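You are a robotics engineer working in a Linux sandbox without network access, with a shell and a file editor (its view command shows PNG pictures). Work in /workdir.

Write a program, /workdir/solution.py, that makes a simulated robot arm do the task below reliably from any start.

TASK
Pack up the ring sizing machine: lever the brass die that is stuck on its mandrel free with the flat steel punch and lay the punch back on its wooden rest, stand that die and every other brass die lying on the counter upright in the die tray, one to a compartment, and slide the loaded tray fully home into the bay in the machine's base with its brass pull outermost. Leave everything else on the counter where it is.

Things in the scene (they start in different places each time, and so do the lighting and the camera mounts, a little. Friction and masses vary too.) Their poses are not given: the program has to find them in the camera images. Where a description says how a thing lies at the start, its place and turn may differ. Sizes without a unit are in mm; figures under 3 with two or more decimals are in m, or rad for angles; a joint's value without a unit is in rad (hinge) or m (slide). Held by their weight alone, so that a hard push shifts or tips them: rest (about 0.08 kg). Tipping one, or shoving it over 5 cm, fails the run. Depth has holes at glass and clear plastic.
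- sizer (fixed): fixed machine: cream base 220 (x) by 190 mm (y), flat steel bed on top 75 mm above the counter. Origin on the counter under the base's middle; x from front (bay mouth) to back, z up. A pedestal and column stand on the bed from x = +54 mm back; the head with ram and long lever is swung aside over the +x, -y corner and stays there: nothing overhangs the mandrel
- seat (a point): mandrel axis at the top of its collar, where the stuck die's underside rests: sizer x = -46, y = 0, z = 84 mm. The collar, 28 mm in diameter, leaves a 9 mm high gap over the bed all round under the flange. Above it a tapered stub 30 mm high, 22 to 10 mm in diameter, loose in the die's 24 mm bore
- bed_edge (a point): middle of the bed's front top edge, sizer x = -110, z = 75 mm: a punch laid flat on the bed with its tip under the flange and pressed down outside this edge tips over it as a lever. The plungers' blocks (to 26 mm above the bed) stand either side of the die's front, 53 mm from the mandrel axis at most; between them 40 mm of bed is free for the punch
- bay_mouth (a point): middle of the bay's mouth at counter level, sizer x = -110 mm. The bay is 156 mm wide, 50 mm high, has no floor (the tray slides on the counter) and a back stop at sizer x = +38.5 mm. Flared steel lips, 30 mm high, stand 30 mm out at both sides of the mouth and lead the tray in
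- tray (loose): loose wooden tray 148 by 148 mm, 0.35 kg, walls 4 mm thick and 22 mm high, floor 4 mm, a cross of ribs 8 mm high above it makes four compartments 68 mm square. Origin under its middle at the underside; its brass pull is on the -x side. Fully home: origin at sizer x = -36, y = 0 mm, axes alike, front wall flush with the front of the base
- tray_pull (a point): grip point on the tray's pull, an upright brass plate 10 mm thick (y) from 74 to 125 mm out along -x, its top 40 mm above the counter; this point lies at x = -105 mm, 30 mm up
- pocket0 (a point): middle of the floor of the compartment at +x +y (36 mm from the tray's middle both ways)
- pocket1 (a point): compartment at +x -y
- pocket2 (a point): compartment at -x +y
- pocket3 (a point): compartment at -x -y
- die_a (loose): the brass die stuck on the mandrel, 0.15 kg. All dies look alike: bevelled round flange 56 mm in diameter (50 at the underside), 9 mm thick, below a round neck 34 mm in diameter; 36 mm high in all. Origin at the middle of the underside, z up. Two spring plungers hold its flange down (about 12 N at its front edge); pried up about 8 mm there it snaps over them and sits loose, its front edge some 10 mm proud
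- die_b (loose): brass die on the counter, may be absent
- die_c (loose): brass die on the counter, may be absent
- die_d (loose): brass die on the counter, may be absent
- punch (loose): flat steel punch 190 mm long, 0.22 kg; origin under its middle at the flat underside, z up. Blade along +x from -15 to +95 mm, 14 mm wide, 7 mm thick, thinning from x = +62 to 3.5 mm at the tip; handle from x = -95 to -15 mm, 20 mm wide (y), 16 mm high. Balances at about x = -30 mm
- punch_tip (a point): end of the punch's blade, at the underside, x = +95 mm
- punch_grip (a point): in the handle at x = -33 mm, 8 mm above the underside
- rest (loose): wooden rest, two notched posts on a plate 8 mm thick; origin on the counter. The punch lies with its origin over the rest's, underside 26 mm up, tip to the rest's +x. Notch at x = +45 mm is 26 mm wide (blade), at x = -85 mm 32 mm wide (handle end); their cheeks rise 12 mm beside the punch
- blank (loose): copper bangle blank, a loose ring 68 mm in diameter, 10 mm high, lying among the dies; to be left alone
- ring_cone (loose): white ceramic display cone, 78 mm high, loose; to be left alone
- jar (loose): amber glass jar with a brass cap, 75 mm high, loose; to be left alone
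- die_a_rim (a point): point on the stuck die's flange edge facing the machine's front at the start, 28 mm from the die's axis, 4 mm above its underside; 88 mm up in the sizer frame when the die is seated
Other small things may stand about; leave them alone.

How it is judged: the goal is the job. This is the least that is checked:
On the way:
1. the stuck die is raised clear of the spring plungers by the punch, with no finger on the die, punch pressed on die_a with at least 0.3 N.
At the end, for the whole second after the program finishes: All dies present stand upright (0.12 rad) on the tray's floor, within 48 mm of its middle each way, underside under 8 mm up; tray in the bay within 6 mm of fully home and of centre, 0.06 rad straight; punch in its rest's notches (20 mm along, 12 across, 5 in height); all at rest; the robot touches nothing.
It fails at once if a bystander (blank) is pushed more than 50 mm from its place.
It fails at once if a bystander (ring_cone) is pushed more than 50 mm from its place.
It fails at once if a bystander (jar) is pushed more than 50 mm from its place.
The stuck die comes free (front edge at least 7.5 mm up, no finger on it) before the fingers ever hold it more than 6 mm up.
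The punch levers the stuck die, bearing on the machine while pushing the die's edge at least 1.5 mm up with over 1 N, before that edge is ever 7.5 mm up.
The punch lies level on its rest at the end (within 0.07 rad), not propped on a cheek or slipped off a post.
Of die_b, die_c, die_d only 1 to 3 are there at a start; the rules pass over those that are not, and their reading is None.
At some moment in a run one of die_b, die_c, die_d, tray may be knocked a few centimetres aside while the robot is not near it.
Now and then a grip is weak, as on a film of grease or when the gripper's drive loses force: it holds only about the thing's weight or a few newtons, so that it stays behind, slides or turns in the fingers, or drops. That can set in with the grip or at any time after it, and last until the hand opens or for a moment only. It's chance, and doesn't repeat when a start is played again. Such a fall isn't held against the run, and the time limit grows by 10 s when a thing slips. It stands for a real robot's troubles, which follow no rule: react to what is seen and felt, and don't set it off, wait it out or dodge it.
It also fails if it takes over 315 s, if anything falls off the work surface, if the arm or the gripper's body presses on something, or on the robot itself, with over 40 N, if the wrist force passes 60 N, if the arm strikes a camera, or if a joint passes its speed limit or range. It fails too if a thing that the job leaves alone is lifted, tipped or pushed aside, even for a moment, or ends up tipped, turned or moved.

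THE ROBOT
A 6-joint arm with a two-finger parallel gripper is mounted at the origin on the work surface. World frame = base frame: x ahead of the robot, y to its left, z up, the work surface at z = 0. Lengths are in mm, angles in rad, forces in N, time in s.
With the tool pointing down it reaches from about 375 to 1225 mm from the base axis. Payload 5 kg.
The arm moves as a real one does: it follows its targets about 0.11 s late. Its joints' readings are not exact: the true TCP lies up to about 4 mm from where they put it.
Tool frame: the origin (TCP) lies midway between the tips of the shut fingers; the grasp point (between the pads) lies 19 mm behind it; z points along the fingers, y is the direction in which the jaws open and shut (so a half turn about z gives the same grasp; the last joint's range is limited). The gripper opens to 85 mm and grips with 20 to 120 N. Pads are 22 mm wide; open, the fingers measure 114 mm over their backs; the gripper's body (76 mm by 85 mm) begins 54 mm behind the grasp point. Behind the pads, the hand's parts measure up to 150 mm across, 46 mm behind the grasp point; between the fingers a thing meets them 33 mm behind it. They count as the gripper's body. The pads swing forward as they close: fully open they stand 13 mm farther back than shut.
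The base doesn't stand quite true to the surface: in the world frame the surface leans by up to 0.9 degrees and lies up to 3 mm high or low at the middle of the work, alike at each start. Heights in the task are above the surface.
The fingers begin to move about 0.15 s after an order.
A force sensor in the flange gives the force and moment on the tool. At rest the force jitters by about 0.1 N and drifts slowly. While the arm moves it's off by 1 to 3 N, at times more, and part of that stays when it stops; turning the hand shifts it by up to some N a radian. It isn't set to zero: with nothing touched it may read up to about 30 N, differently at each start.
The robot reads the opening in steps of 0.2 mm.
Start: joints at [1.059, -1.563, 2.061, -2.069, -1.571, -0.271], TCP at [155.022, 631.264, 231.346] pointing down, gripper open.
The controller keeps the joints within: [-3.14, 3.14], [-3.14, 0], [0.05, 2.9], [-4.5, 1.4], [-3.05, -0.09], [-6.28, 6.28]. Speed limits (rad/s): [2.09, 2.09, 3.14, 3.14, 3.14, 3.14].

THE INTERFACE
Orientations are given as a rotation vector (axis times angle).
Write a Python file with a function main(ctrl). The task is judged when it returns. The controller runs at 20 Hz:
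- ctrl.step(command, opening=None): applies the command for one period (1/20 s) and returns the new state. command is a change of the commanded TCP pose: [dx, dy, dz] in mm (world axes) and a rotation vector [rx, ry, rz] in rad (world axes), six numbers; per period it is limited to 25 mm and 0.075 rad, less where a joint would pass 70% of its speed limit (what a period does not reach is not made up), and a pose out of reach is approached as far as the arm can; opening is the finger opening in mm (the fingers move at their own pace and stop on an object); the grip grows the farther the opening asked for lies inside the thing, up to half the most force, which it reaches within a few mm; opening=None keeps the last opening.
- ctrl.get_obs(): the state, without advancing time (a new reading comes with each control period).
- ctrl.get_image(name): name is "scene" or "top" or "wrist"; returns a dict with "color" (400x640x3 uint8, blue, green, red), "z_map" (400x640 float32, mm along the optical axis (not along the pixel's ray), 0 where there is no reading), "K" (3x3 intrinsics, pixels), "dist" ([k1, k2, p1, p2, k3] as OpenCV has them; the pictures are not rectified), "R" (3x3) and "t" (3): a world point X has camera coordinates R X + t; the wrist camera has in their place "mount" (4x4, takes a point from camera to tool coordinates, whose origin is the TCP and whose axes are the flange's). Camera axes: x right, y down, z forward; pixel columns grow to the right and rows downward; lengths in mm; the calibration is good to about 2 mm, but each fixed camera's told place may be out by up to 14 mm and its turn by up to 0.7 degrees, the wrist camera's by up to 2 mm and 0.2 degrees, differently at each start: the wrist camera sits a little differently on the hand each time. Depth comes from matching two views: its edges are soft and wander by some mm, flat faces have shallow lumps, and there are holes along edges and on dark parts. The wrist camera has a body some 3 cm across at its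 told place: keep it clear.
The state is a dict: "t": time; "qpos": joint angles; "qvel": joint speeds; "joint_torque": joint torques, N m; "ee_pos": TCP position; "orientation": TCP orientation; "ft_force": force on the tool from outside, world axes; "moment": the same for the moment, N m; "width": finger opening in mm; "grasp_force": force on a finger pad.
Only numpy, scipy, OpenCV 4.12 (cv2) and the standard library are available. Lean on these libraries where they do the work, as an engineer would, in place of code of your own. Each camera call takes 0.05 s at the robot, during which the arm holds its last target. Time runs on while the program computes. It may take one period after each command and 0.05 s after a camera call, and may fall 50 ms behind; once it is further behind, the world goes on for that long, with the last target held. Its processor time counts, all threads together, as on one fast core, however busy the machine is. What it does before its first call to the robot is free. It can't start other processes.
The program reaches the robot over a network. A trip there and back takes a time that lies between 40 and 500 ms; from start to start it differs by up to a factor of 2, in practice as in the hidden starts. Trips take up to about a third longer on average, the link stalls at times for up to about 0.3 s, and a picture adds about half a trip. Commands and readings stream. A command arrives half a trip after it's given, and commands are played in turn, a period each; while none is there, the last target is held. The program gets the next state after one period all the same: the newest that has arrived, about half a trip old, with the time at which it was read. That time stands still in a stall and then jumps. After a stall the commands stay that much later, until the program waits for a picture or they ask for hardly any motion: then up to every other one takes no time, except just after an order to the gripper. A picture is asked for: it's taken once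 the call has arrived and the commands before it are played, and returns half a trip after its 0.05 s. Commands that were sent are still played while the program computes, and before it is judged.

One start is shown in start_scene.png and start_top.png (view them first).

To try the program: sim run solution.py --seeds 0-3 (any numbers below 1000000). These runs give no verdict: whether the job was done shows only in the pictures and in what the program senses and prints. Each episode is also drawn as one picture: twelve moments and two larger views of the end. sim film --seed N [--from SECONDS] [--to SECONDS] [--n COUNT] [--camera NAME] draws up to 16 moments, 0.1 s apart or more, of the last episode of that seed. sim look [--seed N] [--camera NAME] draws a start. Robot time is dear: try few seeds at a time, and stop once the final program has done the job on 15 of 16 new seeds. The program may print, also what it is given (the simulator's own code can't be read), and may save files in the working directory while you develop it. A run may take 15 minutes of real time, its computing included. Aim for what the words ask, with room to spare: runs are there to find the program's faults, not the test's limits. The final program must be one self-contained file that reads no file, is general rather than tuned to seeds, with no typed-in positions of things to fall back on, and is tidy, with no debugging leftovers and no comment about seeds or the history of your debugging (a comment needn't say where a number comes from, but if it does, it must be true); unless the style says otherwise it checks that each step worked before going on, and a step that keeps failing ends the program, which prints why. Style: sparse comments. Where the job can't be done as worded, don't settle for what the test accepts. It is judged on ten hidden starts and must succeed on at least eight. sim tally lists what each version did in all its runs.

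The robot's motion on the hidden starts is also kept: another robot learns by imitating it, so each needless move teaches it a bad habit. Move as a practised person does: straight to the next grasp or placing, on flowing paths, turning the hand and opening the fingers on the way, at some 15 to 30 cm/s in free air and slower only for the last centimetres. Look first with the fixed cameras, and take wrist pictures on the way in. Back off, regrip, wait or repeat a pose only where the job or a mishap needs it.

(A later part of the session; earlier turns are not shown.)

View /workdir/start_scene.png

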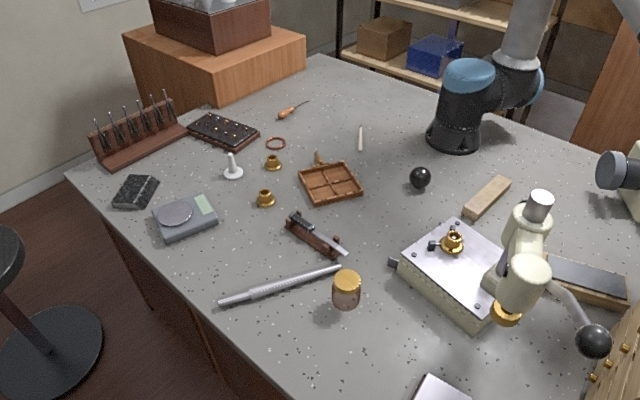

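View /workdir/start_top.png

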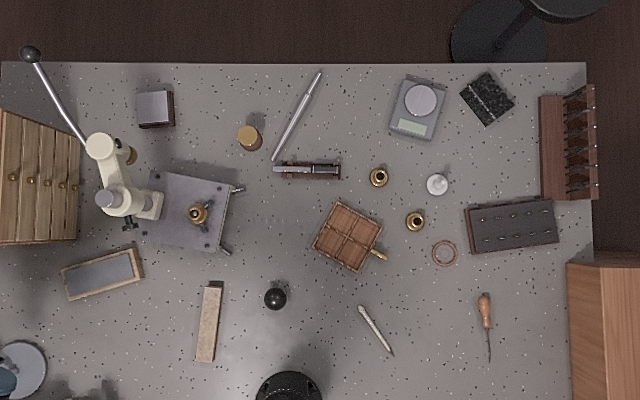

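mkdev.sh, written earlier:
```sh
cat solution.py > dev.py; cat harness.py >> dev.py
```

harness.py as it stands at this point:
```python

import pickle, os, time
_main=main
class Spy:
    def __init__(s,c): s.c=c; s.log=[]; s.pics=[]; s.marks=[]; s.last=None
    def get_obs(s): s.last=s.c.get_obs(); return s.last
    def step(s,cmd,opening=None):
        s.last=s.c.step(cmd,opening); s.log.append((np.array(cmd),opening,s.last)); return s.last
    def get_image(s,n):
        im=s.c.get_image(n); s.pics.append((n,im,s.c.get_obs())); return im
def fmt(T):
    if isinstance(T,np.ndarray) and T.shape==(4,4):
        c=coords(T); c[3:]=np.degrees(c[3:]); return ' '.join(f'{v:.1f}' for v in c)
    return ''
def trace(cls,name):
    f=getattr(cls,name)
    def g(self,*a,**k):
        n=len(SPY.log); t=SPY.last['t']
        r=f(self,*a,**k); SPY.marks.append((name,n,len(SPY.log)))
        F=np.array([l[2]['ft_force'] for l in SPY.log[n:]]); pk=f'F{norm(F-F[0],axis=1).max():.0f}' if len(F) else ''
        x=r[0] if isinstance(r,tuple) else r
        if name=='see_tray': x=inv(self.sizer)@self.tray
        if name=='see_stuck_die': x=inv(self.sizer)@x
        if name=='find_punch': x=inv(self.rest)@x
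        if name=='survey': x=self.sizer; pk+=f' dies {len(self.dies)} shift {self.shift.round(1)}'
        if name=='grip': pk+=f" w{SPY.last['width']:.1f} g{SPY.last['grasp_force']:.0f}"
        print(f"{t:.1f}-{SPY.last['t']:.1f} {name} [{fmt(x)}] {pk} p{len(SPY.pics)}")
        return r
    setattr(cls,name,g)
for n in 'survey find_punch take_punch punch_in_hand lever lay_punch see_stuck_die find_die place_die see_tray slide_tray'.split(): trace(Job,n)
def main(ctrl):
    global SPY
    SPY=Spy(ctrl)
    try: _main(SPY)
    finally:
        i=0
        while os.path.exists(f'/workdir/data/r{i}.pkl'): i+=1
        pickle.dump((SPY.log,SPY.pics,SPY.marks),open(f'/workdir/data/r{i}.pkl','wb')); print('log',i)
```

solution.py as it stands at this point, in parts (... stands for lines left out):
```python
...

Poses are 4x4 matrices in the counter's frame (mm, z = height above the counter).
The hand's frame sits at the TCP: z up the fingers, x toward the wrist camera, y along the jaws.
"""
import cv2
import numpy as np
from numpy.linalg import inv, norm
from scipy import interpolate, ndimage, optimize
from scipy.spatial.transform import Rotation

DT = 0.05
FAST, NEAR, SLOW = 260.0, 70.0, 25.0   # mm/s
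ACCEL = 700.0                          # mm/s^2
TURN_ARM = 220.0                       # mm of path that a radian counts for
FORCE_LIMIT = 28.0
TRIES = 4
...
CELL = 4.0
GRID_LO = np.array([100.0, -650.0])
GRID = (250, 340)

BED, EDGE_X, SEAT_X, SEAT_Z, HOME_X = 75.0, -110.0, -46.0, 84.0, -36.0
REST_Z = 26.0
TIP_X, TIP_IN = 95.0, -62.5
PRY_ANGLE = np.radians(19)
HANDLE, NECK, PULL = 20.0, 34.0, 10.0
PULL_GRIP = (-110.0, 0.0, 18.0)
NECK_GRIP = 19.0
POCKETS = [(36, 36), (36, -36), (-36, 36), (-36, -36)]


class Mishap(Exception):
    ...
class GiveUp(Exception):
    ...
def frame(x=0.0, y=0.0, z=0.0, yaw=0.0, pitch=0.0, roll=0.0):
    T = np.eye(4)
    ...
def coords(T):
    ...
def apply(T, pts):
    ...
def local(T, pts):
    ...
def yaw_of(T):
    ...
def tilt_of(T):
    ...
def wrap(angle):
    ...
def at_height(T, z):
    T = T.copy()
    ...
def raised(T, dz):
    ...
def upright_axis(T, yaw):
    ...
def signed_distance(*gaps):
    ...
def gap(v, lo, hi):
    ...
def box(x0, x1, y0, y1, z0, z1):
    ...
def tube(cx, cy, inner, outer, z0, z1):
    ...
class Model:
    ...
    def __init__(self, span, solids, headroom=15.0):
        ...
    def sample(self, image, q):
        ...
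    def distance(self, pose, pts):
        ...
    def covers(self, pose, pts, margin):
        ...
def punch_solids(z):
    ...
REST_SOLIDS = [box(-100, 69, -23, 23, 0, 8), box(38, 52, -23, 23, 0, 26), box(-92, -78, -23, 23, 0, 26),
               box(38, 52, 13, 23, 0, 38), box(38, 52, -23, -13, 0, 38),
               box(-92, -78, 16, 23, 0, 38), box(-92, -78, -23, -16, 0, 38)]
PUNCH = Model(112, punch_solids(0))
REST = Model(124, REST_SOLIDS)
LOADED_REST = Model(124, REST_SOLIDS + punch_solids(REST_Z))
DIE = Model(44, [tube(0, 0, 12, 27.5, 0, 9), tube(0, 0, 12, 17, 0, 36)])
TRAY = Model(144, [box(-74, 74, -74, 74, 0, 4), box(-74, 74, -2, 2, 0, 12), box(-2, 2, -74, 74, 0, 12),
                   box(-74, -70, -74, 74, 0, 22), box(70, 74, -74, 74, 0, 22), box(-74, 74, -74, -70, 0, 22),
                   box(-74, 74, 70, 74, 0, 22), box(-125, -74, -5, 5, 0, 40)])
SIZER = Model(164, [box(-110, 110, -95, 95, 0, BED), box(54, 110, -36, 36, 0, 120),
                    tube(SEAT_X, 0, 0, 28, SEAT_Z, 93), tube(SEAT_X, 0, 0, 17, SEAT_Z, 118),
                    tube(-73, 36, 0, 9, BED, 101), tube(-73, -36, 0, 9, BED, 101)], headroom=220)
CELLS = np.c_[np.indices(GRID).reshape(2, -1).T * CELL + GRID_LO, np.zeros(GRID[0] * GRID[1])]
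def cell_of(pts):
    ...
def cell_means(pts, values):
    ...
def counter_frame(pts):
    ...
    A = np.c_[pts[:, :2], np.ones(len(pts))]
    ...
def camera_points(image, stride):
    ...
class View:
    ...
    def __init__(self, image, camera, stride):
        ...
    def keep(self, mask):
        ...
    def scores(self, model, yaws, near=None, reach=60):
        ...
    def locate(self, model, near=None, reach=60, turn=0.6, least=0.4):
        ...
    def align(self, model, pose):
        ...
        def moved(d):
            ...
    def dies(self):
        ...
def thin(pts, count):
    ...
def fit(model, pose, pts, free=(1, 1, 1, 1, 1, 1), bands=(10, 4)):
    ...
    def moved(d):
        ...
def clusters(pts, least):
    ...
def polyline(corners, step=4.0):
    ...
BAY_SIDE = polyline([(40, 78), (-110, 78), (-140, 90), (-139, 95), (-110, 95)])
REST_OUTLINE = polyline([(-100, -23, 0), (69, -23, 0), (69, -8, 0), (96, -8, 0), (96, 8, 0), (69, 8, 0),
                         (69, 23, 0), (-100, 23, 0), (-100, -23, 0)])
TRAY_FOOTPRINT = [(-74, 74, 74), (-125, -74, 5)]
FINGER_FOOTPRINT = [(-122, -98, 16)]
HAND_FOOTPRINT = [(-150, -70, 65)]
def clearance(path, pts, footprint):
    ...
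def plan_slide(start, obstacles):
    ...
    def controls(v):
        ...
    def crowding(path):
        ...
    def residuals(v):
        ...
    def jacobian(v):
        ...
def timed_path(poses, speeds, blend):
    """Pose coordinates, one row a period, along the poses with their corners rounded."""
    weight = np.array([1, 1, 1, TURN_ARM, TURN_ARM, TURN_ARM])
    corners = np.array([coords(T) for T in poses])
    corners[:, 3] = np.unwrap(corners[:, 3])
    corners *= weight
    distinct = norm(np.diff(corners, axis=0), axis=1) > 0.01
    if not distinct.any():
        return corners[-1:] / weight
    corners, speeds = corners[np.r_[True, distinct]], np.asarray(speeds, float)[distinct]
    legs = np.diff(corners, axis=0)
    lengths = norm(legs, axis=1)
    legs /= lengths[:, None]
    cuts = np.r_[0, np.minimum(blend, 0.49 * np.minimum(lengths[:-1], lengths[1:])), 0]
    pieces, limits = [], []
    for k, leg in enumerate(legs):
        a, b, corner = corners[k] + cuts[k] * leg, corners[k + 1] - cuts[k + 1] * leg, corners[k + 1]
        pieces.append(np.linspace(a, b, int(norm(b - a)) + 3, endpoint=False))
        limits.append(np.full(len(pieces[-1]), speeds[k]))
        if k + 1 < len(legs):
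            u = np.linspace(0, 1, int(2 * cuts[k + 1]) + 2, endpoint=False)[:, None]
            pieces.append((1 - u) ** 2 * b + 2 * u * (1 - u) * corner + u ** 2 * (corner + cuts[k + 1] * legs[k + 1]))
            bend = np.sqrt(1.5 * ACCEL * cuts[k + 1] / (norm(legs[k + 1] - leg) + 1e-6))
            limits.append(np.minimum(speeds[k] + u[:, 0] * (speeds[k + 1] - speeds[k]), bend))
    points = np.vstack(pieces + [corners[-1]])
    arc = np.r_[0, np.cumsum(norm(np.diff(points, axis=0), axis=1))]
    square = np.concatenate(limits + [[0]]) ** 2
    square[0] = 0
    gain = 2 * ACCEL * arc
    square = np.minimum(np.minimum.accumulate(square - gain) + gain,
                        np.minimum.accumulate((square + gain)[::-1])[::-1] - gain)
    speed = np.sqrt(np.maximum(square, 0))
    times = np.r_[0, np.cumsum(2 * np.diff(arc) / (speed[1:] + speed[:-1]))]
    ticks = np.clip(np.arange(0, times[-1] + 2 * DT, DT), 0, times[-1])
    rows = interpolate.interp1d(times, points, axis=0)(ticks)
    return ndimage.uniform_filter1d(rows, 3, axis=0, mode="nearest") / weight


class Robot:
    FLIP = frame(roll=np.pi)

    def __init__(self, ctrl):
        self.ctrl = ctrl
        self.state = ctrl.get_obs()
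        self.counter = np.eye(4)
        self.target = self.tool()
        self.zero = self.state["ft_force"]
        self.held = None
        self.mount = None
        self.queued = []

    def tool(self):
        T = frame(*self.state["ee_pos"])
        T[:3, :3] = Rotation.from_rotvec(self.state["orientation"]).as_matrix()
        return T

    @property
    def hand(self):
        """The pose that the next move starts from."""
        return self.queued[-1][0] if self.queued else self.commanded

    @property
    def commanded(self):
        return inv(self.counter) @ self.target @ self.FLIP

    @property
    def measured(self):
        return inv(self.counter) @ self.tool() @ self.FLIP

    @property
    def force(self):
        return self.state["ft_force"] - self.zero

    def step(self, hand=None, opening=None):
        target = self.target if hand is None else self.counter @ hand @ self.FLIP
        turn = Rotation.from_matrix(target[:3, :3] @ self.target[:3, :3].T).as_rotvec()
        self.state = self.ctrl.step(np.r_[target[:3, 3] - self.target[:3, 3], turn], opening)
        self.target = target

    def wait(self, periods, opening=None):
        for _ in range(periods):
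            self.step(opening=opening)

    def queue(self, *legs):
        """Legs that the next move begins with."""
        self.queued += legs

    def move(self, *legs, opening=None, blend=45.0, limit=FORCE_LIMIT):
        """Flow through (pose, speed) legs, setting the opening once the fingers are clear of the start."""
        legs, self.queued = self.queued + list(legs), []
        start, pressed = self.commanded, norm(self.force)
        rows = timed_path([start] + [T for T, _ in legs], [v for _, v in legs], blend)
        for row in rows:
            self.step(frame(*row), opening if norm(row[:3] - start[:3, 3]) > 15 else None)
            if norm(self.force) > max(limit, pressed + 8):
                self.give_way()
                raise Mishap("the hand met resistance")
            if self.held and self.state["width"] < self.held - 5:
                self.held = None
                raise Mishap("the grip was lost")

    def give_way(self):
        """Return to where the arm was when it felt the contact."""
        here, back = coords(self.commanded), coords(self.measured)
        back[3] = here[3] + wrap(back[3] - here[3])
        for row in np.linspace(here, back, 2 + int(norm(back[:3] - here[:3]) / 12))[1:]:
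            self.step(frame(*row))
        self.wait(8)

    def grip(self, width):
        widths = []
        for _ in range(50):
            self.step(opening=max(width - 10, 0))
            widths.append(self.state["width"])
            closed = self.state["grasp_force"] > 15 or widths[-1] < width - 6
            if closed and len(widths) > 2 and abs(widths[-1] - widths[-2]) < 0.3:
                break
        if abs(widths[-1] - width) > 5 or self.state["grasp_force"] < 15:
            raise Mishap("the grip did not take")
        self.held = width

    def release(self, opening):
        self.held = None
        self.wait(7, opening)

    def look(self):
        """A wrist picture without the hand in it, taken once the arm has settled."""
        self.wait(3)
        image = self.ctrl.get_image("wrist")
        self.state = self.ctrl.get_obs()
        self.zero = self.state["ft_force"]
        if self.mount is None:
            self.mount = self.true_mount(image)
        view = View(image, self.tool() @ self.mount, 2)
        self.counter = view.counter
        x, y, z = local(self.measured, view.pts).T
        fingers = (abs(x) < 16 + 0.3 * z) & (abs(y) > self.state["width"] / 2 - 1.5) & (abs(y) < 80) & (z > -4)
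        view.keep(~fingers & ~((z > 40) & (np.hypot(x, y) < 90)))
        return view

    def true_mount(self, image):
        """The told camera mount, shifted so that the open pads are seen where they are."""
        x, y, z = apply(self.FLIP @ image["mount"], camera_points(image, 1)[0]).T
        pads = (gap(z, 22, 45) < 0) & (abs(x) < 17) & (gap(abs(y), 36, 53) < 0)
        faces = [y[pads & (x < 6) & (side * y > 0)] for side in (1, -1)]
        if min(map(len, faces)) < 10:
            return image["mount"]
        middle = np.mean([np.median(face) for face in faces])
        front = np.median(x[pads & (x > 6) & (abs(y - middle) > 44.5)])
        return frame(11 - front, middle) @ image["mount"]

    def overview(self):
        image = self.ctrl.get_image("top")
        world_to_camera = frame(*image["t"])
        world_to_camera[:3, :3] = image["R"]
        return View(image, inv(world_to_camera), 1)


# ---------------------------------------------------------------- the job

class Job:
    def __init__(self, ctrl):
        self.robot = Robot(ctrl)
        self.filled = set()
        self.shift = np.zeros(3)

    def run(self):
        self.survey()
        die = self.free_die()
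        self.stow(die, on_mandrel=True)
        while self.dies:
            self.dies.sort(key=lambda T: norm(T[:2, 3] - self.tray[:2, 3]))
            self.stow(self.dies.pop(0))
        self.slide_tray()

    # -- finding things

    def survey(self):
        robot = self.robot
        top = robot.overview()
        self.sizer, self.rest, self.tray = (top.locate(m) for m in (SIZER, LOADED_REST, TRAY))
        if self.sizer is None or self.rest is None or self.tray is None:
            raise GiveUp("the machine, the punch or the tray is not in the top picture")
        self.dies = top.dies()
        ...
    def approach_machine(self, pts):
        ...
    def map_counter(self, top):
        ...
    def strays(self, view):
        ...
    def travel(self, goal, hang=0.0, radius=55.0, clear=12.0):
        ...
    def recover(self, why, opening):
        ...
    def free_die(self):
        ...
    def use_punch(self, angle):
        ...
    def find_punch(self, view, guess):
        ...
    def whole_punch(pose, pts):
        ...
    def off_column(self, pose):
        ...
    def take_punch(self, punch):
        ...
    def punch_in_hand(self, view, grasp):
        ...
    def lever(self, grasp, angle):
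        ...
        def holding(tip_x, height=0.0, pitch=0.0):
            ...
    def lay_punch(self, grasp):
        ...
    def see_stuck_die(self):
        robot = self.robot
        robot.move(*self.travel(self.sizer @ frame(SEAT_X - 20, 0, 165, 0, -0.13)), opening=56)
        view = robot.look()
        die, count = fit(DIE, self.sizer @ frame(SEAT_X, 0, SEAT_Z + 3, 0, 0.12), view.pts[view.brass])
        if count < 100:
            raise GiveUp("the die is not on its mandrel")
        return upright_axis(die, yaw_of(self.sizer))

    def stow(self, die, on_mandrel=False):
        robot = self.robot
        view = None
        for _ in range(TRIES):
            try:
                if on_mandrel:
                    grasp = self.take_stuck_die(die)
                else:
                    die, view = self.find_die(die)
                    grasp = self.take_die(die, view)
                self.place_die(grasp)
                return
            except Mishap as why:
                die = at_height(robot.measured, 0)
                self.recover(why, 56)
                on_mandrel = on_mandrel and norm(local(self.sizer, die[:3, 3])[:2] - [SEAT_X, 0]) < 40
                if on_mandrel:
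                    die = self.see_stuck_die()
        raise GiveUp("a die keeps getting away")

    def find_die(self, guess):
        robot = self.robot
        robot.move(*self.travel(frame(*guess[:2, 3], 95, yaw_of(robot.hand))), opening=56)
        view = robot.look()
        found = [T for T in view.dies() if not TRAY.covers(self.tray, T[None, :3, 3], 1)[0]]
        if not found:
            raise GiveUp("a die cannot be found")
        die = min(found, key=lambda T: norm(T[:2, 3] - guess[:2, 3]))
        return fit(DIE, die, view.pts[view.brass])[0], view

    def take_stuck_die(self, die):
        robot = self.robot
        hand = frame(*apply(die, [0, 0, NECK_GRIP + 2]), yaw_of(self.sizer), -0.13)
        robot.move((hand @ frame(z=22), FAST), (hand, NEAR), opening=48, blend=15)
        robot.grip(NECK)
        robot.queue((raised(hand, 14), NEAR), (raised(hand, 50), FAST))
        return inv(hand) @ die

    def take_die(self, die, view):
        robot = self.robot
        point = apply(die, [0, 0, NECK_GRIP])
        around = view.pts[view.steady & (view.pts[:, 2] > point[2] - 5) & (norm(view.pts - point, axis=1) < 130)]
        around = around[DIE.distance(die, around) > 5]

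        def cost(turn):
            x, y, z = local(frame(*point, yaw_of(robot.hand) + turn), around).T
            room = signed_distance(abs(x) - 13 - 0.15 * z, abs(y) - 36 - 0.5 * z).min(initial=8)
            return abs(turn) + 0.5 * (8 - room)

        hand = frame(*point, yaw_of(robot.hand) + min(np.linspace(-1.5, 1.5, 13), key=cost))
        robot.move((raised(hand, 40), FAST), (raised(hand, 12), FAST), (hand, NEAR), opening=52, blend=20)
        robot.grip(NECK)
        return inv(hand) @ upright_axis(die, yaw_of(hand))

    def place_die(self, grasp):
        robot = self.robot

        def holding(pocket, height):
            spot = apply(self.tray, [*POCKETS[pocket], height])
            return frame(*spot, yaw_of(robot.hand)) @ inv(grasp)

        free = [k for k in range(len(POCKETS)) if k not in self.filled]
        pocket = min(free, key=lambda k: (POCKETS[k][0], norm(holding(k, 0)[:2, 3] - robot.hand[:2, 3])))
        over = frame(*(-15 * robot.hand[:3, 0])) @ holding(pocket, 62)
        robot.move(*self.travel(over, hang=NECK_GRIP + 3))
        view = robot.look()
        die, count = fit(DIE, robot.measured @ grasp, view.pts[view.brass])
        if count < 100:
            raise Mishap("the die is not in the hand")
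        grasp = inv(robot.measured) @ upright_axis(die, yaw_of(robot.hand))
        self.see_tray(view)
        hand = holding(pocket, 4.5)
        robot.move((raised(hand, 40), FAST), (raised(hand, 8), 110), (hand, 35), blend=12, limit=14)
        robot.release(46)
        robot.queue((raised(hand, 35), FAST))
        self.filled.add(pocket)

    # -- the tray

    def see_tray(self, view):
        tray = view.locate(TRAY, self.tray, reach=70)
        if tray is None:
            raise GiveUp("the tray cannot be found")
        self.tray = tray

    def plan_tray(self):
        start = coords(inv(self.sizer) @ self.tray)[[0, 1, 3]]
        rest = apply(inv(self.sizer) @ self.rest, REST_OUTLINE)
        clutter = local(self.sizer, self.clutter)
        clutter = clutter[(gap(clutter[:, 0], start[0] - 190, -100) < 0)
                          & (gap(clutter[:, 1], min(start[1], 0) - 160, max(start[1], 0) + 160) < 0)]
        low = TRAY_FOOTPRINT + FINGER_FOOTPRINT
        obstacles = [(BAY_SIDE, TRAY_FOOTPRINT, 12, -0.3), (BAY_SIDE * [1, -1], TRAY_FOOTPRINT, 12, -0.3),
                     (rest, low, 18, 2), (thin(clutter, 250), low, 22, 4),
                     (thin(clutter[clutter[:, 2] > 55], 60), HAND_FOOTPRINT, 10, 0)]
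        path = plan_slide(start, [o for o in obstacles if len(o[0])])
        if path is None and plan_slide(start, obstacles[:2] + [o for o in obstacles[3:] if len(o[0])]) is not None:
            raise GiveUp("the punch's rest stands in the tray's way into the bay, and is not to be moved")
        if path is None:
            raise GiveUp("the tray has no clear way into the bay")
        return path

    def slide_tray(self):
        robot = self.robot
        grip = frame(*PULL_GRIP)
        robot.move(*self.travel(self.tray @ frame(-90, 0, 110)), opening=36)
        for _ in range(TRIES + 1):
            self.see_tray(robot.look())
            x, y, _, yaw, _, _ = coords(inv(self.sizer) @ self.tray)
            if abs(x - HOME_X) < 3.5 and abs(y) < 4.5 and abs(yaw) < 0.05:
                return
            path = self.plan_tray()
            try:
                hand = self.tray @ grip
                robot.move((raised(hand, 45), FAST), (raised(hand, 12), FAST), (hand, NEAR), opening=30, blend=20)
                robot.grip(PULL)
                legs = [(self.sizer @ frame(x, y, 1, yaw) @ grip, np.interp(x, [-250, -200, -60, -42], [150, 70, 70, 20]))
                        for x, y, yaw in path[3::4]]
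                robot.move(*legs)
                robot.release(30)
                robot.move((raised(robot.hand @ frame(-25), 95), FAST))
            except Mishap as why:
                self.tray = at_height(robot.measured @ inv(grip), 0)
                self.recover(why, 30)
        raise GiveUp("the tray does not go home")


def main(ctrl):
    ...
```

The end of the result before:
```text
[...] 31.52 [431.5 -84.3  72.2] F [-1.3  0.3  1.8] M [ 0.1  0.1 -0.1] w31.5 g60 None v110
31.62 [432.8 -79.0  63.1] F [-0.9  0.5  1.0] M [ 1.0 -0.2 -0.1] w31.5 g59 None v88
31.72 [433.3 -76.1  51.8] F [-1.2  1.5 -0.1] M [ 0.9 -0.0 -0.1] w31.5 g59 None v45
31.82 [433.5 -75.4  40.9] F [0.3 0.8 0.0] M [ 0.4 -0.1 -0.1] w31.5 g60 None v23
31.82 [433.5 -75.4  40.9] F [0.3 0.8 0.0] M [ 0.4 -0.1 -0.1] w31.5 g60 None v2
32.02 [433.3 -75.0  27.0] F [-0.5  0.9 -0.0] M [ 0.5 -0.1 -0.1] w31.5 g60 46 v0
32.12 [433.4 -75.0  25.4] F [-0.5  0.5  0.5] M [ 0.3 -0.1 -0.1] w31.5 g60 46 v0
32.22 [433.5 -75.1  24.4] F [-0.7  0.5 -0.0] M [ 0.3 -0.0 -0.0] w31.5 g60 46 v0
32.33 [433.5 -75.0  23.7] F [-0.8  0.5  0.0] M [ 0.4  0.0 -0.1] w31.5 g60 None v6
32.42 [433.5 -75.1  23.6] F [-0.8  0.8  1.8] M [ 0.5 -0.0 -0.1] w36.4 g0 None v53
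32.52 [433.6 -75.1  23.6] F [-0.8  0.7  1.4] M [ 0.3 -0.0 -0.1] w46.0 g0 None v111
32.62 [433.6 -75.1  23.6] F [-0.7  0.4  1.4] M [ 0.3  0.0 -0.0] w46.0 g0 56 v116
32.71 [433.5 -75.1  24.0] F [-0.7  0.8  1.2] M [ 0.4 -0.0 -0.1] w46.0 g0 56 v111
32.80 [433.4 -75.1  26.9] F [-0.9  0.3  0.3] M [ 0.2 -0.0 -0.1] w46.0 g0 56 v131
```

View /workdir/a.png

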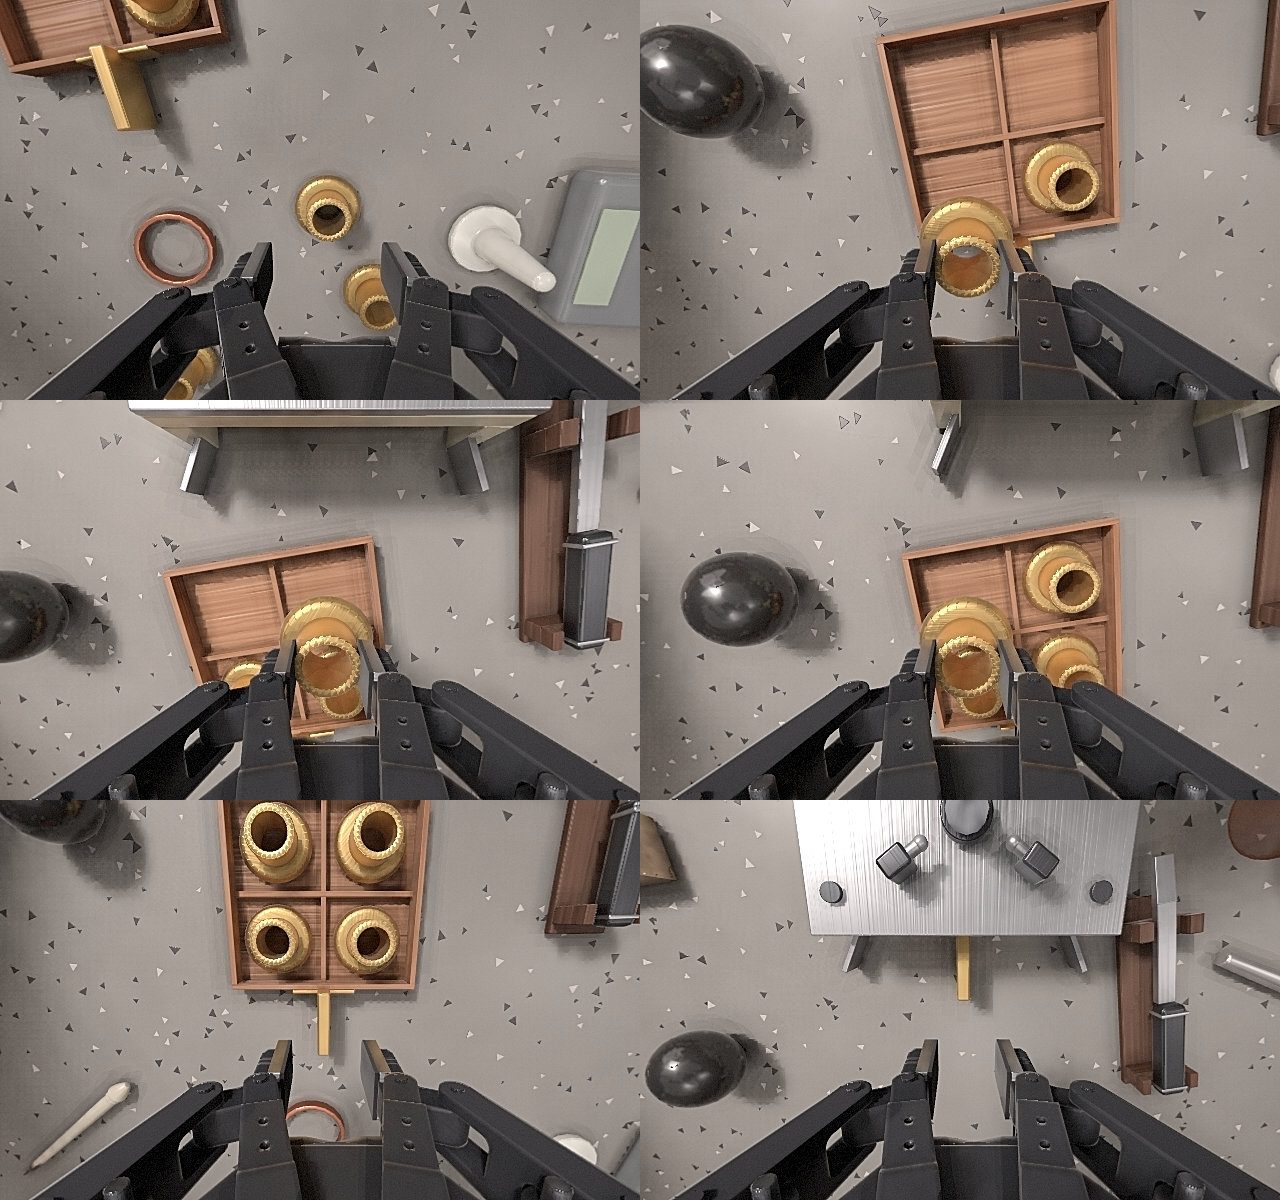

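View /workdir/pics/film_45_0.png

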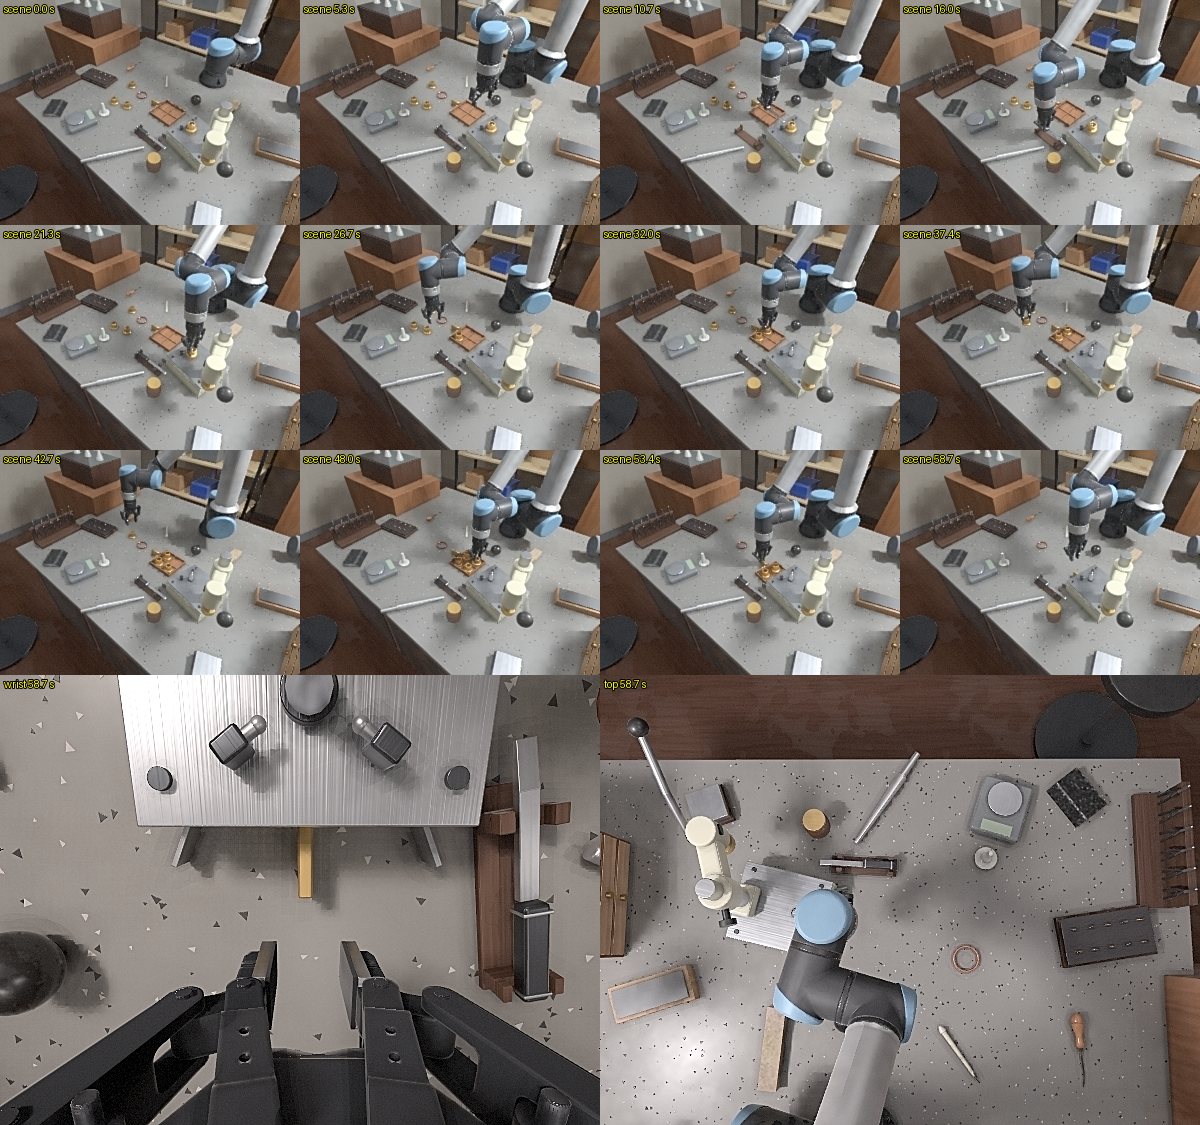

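```bash
cd /workdir; python3 - <<'E'
s=open('solution.py').read()
def rep(a,b,n=1):
    global s
    assert s.count(a)>=1,a
    s=s.replace(a,b)
def between(a,b,new):
    global s
    i=s.index(a); j=s.index(b,i); s=s[:i]+new+s[j:]
between("    def run(self):","    # -- finding things",'''    def run(self):
        self.survey()
        self.stow(self.free_die(), on_mandrel=True)
        for _ in range(TRIES):
            while self.dies:
                self.dies.sort(key=lambda T: norm(T[:2, 3] - self.tray[:2, 3]))
                self.stow(self.dies.pop(0))
            self.check_load()
            if not self.dies:
                return self.slide_tray()
        raise GiveUp("the dies do not stay in their compartments")

''')
between("    def stow(self","    def take_stuck_die",'''    def stow(self, die, on_mandrel=False):
        robot = self.robot
        for _ in range(TRIES + 2):
            try:
                if on_mandrel:
                    grasp = self.take_stuck_die(die)
                else:
                    die, view = self.find_die(die)
                    pocket = self.pocket_of(die)
                    if pocket is not None:
                        return self.filled.add(pocket)
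                    grasp = self.take_die(die, view)
                if tilt_of(grasp) < 0.6:
                    return self.place_die(grasp)
                die = self.right_die(grasp)
            except Mishap as why:
                die = at_height(robot.measured, 0)
                self.recover(why, max(50, robot.state["width"] + 12))
                on_mandrel = norm(local(self.sizer, die[:3, 3])[:2] - [SEAT_X, 0]) < 25
                if on_mandrel:
                    die = self.see_stuck_die()
        raise GiveUp("a die keeps getting away")

    def pocket_of(self, die):
        """The compartment that the die stands in, if any."""
        x, y, z = local(self.tray, die[:3, 3])
        if max(abs(x), abs(y)) < 46 and z < 7 and tilt_of(die) < 0.08:
            return int(np.argmin(norm(np.array(POCKETS) - [x, y], axis=1)))
        return None

    def loose_dies(self, view):
        """Poses of the dies in view that are not stowed, however they lie."""
        pts = view.pts[self.strays(view) & view.brass]
        for pocket in self.filled:
            stowed = fit(DIE, self.tray @ frame(*POCKETS[pocket], 4), pts, free=(1, 1, 0, 0, 0, 0))[0]
            pts = pts[DIE.distance(stowed, pts) > 4]
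        found = []
        for start in view.dies():
            die, count = fit(DIE, start, pts)
            if count > 100:
                found.append(die)
                pts = pts[DIE.distance(die, pts) > 5]
        for group in clusters(pts, 150)[:3]:
            middle = group.mean(0) - [0, 0, 6]
            lies = [(0, 0), (0, np.pi)] + [(yaw, tilt) for tilt in (0.5, 1.9) for yaw in np.arange(6) * np.pi / 3]
            die, count = max((fit(DIE, frame(*middle, yaw, tilt) @ frame(z=-15), group, bands=(15, 4))
                              for yaw, tilt in lies), key=lambda result: result[1])
            if count > max(120, 0.45 * len(group)):
                found.append(die)
        return found

    def find_die(self, guess):
        """Look down on where the die should be, then from higher up, then where the top camera sees brass."""
        robot = self.robot
        for height in (95, 200, 200):
            over = frame(*guess[:2, 3], height, yaw_of(robot.hand))
            if SIZER.covers(self.sizer, over[None, :3, 3], 40)[0]:
                over = self.off_column(at_height(over, max(height, 165)))
            robot.move(*self.travel(over), opening=56)
            view = robot.look()
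            self.see_tray(view, needed=False)
            found = self.loose_dies(view)
            if found:
                die = min(found, key=lambda T: norm(T[:2, 3] - guess[:2, 3]))
                waiting = [k for k, T in enumerate(self.dies) if norm(T[:2, 3] - die[:2, 3]) < 20]
                if waiting:
                    self.dies[waiting[0]] = guess
                return die, view
            if height > 100:
                top = robot.overview()
                top.pts += self.shift
                brass = top.pts[self.strays(top) & top.brass & ~TRAY.covers(self.tray, top.pts, 3)]
                guess = next((frame(*group.mean(0)) for group in clusters(brass, 50)), guess)
        raise GiveUp("a die cannot be found")

''')
between("    def take_die(self","    def place_die",'''    def take_die(self, die, view):
        """Grip the neck, or the flange of a die on its head; returns the die's pose in the hand."""
        robot = self.robot
        tilt, yaw = tilt_of(die), yaw_of(robot.hand)
        width, point = (FLANGE, apply(die, [0, 0, 5])) if tilt > 2.4 else (NECK, apply(die, [0, 0, NECK_GRIP + 8]))
        if min(tilt, np.pi - tilt) < 0.15:
            headings = yaw + np.linspace(-1.5, 1.5, 13)
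        else:
            headings = np.arctan2(die[1, 2], die[0, 2]) + np.array([0, np.pi])
        around = view.pts[view.steady & (view.pts[:, 2] > 3) & (norm(view.pts - point, axis=1) < 170)]
        around = around[DIE.distance(die, around) > 5]

        def hand_at(heading):
            lean = np.arctan2(die[:2, 2] @ [np.cos(heading), np.sin(heading)], die[2, 2])
            return frame(*point, heading, np.clip(lean, -0.55, 0.55) * (tilt > 0.15)) @ frame(z=-8)

        def cost(heading):
            x, y, z = local(hand_at(heading), around).T
            fingers = signed_distance(abs(x) - 13 - 0.15 * z, abs(y) - width / 2 - 18 - 0.5 * z, -z - 2)
            body = signed_distance(gap(x, -40, 85), abs(y) - 45, 70 + np.maximum(x - 40, 0) - z)
            return abs(wrap(heading - yaw)) + 0.5 * (8 - np.minimum(fingers, body).min(initial=8))

        hand = hand_at(min(headings, key=cost))
        legs = self.travel(raised(hand, 60)) if norm(hand[:2, 3] - robot.hand[:2, 3]) > 45 else []
        robot.move(*legs, (hand @ frame(z=40), FAST), (hand @ frame(z=12), FAST), (hand, NEAR),
                   opening=width + 16, blend=20)
        robot.grip(width)
        return inv(hand) @ die

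    def right_die(self, grasp):
        """Turn a fallen die toward upright and let it settle on a free part of the counter."""
        robot = self.robot
        here = robot.hand
        spots = CELLS[norm(CELLS[:, :2] - here[:2, 3], axis=1) < 220][::3]
        for model, pose in [(SIZER, self.sizer), (REST, self.rest), (TRAY, self.tray)] + [(DIE, T) for T in self.dies]:
            spots = spots[model.distance(pose, spots) > (150 if model is SIZER else 65)]
        spots = spots[(spatial.KDTree(self.clutter[:, :2]).query(spots[:, :2])[0] > 65) & (spots[:, 0] > 400)]
        if not len(spots):
            raise GiveUp("there is no room to stand a fallen die up")
        spot = spots[np.argmin(norm(spots - here[:3, 3], axis=1))]
        hand = frame(*spot, yaw_of(here), -0.7 * np.sign(grasp[0, 2]))
        die = hand @ grasp
        rims = [[r * np.cos(a), r * np.sin(a), z] for r, z in ((25, 0), (28, 7), (17, 36)) for a in np.arange(0, 6.3, 0.2)]
        hand = raised(hand, max(1.5 - apply(die, rims)[:, 2].min(), 10))
        robot.move(*self.travel(raised(hand, 30), hang=35), (hand, NEAR), blend=20, limit=14)
        robot.release(robot.state["width"] + 22)
        robot.queue((hand @ frame(z=45), FAST))
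        return frame(*spot)

''')
rep('''        def holding(pocket, height):
            spot = apply(self.tray, [*POCKETS[pocket], height])
            return frame(*spot, yaw_of(robot.hand)) @ inv(grasp)
''','''        def holding(pocket, height):
            spot = apply(self.tray, [*POCKETS[pocket], height])
            return frame(*spot, yaw_of(robot.hand)) @ inv(upright_axis(grasp, 0))
''')
rep('''        grasp = inv(robot.measured) @ upright_axis(die, yaw_of(robot.hand))
''','''        grasp = inv(robot.measured) @ die
''')
rep("        return upright_axis(die, yaw_of(self.sizer))\n","        return upright_axis(die, yaw_of(self.sizer))\n")
between("    def see_tray(","    def plan_tray",'''    def see_tray(self, view, needed=True):
        tray = view.locate(TRAY, self.tray, reach=70, least=0.35 if needed else 0.6)
        if tray is not None:
            self.tray = tray
        elif needed:
            raise GiveUp("the tray cannot be found")

    def see_pull(self, view):
        """Find the tray by its pull, which is all that shows of it in the bay."""
        pts = view.pts[view.brass & (gap(view.pts[:, 2], 37.5, 43) < 0)]
        for group in clusters(pts[norm(pts - apply(self.tray, PULL_GRIP), axis=1) < 200], 40):
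            middle = group.mean(0)
            axes = np.linalg.svd(group[:, :2] - middle[:2], full_matrices=False)[2]
            axes *= np.sign(axes[0] @ self.sizer[:2, 0])
            along, across = axes @ (group - middle)[:, :2].T
            if across.std() < 4 < along.std():
                self.tray = frame(*middle[:2], 0, np.arctan2(axes[0, 1], axes[0, 0])) @ frame(along.min() + 125)
                if local(self.sizer, self.tray[:3, 3])[0] > -90:
                    return
        self.see_tray(view)

    def check_load(self):
        """Look at the tray on the way to its pull; dies that do not stand right go back on the list."""
        robot = self.robot
        robot.move(*self.travel(self.tray @ frame(-75, 0, 115)), opening=36)
        view = robot.look()
        self.see_tray(view)
        for pocket in sorted(self.filled):
            die, count = fit(DIE, self.tray @ frame(*POCKETS[pocket], 4), view.pts[view.brass])
            if count < 100 or self.pocket_of(die) != pocket:
                print(f"a die does not stand in compartment {pocket}")
                self.filled.remove(pocket)
                self.dies.append(die)

''')
between("        robot.move(*self.travel(self.tray @ frame(-90","            path = self.plan_tray()",'''        for _ in range(TRIES):
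''')
rep('''                robot.move((raised(robot.hand @ frame(-25), 95), FAST))
            except Mishap as why:
                self.tray = at_height(robot.measured @ inv(grip), 0)
                self.recover(why, 30)
''','''                robot.move((raised(robot.hand @ frame(-20), 80), FAST))
                self.tray = self.sizer @ frame(HOME_X)
            except Mishap as why:
                self.tray = at_height(robot.measured @ inv(grip), 0)
                self.recover(why, 30)
            self.see_pull(robot.look())
            x, y, _ = local(self.sizer, apply(self.tray, PULL_GRIP))
            if abs(x - PULL_GRIP[0] - HOME_X) < 3.5 and abs(y) < 5:
                return
''')
rep("HANDLE, NECK, PULL = 20.0, 34.0, 10.0","HANDLE, NECK, FLANGE, PULL = 20.0, 34.0, 56.0, 10.0")
rep("ndimage, optimize\n","ndimage, optimize, spatial\n")
open('solution.py','w').write(s)
E
sed -i 's/see_tray slide_tray/see_pull check_load slide_tray/; s/name==.see_tray.:/name in("see_pull","check_load"):/' harness.py
sh mkdev.sh; time sim run dev.py --seeds 2-5
```

```text
seed 2: ran (57.63 s, 2.47 s of it while the program computed)
  peaks (forces smoothed over 0.04 s; joint_speed as a share of its limit): {'wrist_N': 10.36, 'joint_speed': 0.32}
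  printed:
    0.0-4.7 survey [478.8 162.9 0.0 77.1 0.0 0.0] F2 dies 3 shift [-9.2 -5.7  0. ] p2
    6.8-6.8 find_punch [-0.9 0.1 26.0 0.0 -0.1 1.0]  p3
    6.8-8.2 take_punch [33.0 0.1 9.0 -0.0 0.0 1.0] F12 p3
    10.7-10.7 punch_in_hand [33.3 0.0 8.8 0.0 0.0 0.0]  p4
    8.2-13.4 lever [33.3 0.0 8.8 0.0 0.0 0.0] F7 p4
    16.6-16.6 punch_in_hand [33.1 -0.0 8.8 -0.0 0.0 -0.0]  p5
    13.4-18.5 lay_punch [] F7 p5
    18.9-18.9 find_punch [0.5 0.1 26.0 -0.2 -0.1 -0.2]  p6
    18.9-20.7 see_stuck_die [-45.5 0.6 87.5 -0.0 14.6 -0.0] F2 p7
    22.0-26.0 place_die [] F9 p8
    26.0-28.0 find_die [671.5 -211.2 0.3 -0.0 -0.0 -0.1] F4 p9
    29.8-33.0 place_die [] F9 p10
    33.0-34.7 find_die [529.3 -320.3 0.4 0.0 0.1 0.2] F2 p11
    36.1-39.6 place_die [] F9 p12
    39.6-41.8 find_die [406.6 -307.3 0.4 0.0 0.2 -0.2] F3 p13
    43.2-46.8 place_die [] F11 p14
    46.8-48.5 check_load [-280.9 -146.6 0.0 -17.4 0.0 0.0] F2 p15
    56.2-56.2 see_pull [-35.9 0.7 0.0 0.1 0.0 0.0]  p16
    48.5-56.2 slide_tray [] F21 p16
    done
    log 6
seed 3: ran (42.67 s, 1.56 s of it while the program computed)
  peaks (forces smoothed over 0.04 s; joint_speed as a share of its limit): {'wrist_N': 8.83, 'joint_speed': 0.34}
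  printed:
    0.0-4.8 survey [498.8 183.6 0.0 85.5 0.0 0.0] F3 dies 1 shift [1.8 4.9 0. ] p2
    6.8-6.8 find_punch [-0.5 -0.2 26.0 -0.1 -0.1 0.7]  p3
    6.8-8.3 take_punch [33.0 0.1 9.0 0.0 0.0 0.7] F3 p3
    10.4-10.4 punch_in_hand [32.9 0.0 8.7 -0.0 0.0 -0.0]  p4
    8.3-13.1 lever [32.9 0.0 8.7 -0.0 0.0 -0.0] F6 p4
    16.0-16.0 punch_in_hand [33.2 0.0 8.6 0.0 0.1 -0.0]  p5
    13.1-17.9 lay_punch [] F3 p5
    18.3-18.3 find_punch [-0.1 0.2 25.9 -0.2 -0.1 1.0]  p6
    18.3-20.3 see_stuck_die [-43.4 0.4 87.4 0.1 14.7 0.6] F2 p7
    21.6-25.8 place_die [] F7 p8
    25.8-27.8 find_die [517.9 -337.3 0.2 0.0 -0.1 0.4] F3 p9
    29.2-32.4 place_die [] F10 p10
    32.4-33.8 check_load [-327.1 11.8 0.0 -6.0 0.0 0.0] F2 p11
    41.3-41.3 see_pull [-36.1 0.9 0.0 0.3 0.0 0.0]  p12
    33.8-41.3 slide_tray [] F8 p12
    done
    log 4
seed 4: ran (58.42 s, 2.3 s of it while the program computed)
  peaks (forces smoothed over 0.04 s; joint_speed as a share of its limit): {'wrist_N': 9.75, 'joint_speed': 0.27}
  printed:
    0.0-4.8 survey [636.2 233.7 0.0 85.0 0.0 0.0] F4 dies 3 shift [ 8.5 -4.8  0. ] p2
    6.8-6.8 find_punch [-0.5 0.1 25.9 -0.6 -0.1 -0.7]  p3
    6.8-8.2 take_punch [33.0 -0.1 9.0 0.0 0.0 -0.7] F2 p3
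    10.1-10.1 punch_in_hand [32.9 0.0 8.7 -0.0 0.0 0.0]  p4
    8.2-12.8 lever [32.9 0.0 8.7 -0.0 0.0 0.0] F8 p4
    15.3-15.3 punch_in_hand [33.2 0.0 8.6 -0.0 0.1 0.0]  p5
    12.8-17.2 lay_punch [] F6 p5
    17.6-17.6 find_punch [-0.6 0.7 25.9 0.5 -0.1 0.3]  p6
    17.6-19.6 see_stuck_die [-45.1 0.1 87.3 -0.1 14.0 -0.4] F3 p7
    20.9-24.9 place_die [] F9 p8
    24.9-26.6 find_die [551.3 -179.8 0.3 0.0 -0.0 0.1] F2 p9
    28.3-31.4 place_die [] F10 p10
    31.4-33.6 find_die [536.6 -301.6 0.2 0.0 0.1 0.5] F2 p11
    35.2-39.1 place_die [] F10 p12
    39.1-41.9 find_die [431.6 -375.5 0.4 0.0 0.2 0.2] F2 p13
    43.3-47.3 place_die [] F11 p14
    47.3-49.1 check_load [-254.3 119.9 0.0 7.5 0.0 0.0] F2 p15
    57.0-57.0 see_pull [-34.6 1.0 0.0 0.7 0.0 0.0]  p16
    49.1-57.0 slide_tray [] F10 p16
    done
    log 5
seed 5: ran (42.52 s, 1.57 s of it while the program computed)
  peaks (forces smoothed over 0.04 s; joint_speed as a share of its limit): {'wrist_N': 8.41, 'joint_speed': 0.25}
  printed:
    0.0-4.3 survey [602.8 297.7 0.0 80.5 0.0 0.0] F4 dies 1 shift [ 0.7 -2.5  0. ] p2
    6.3-6.3 find_punch [-0.4 -0.1 26.0 0.1 -0.0 0.1]  p3
    6.3-7.7 take_punch [33.0 0.0 9.0 0.0 0.0 0.1] F16 p3
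    9.9-9.9 punch_in_hand [33.2 0.0 8.5 -0.0 0.0 -0.0]  p4
    7.7-12.6 lever [33.2 0.0 8.5 -0.0 0.0 -0.0] F7 p4
    15.3-15.3 punch_in_hand [32.9 -0.0 8.5 -0.0 -0.0 0.0]  p5
    12.6-17.2 lay_punch [] F7 p5
    17.5-17.5 find_punch [0.1 0.2 25.9 0.0 -0.0 0.3]  p6
    17.5-19.6 see_stuck_die [-45.4 0.4 87.1 -0.0 14.3 -0.2] F3 p7
    20.8-25.1 place_die [] F11 p8
    25.1-27.1 find_die [555.0 -300.9 0.3 -0.0 -0.1 -0.2] F3 p9
    28.6-31.9 place_die [] F10 p10
    31.9-33.3 check_load [-361.2 -38.8 0.0 13.2 0.0 0.0] F3 p11
    41.1-41.1 see_pull [-35.7 -0.8 0.0 -0.1 0.0 0.0]  p12
    33.3-41.1 slide_tray [] F8 p12
    done
    log 3
seed 2 drawn, picture: /workdir/pics/film_49_2.png
seed 3 drawn, picture: /workdir/pics/film_49_3.png
seed 4 drawn, picture: /workdir/pics/film_49_4.png
seed 5 drawn, picture: /workdir/pics/film_49_5.png
4 run

real	1m16.146s
user	0m0.034s
sys	0m0.003s
```

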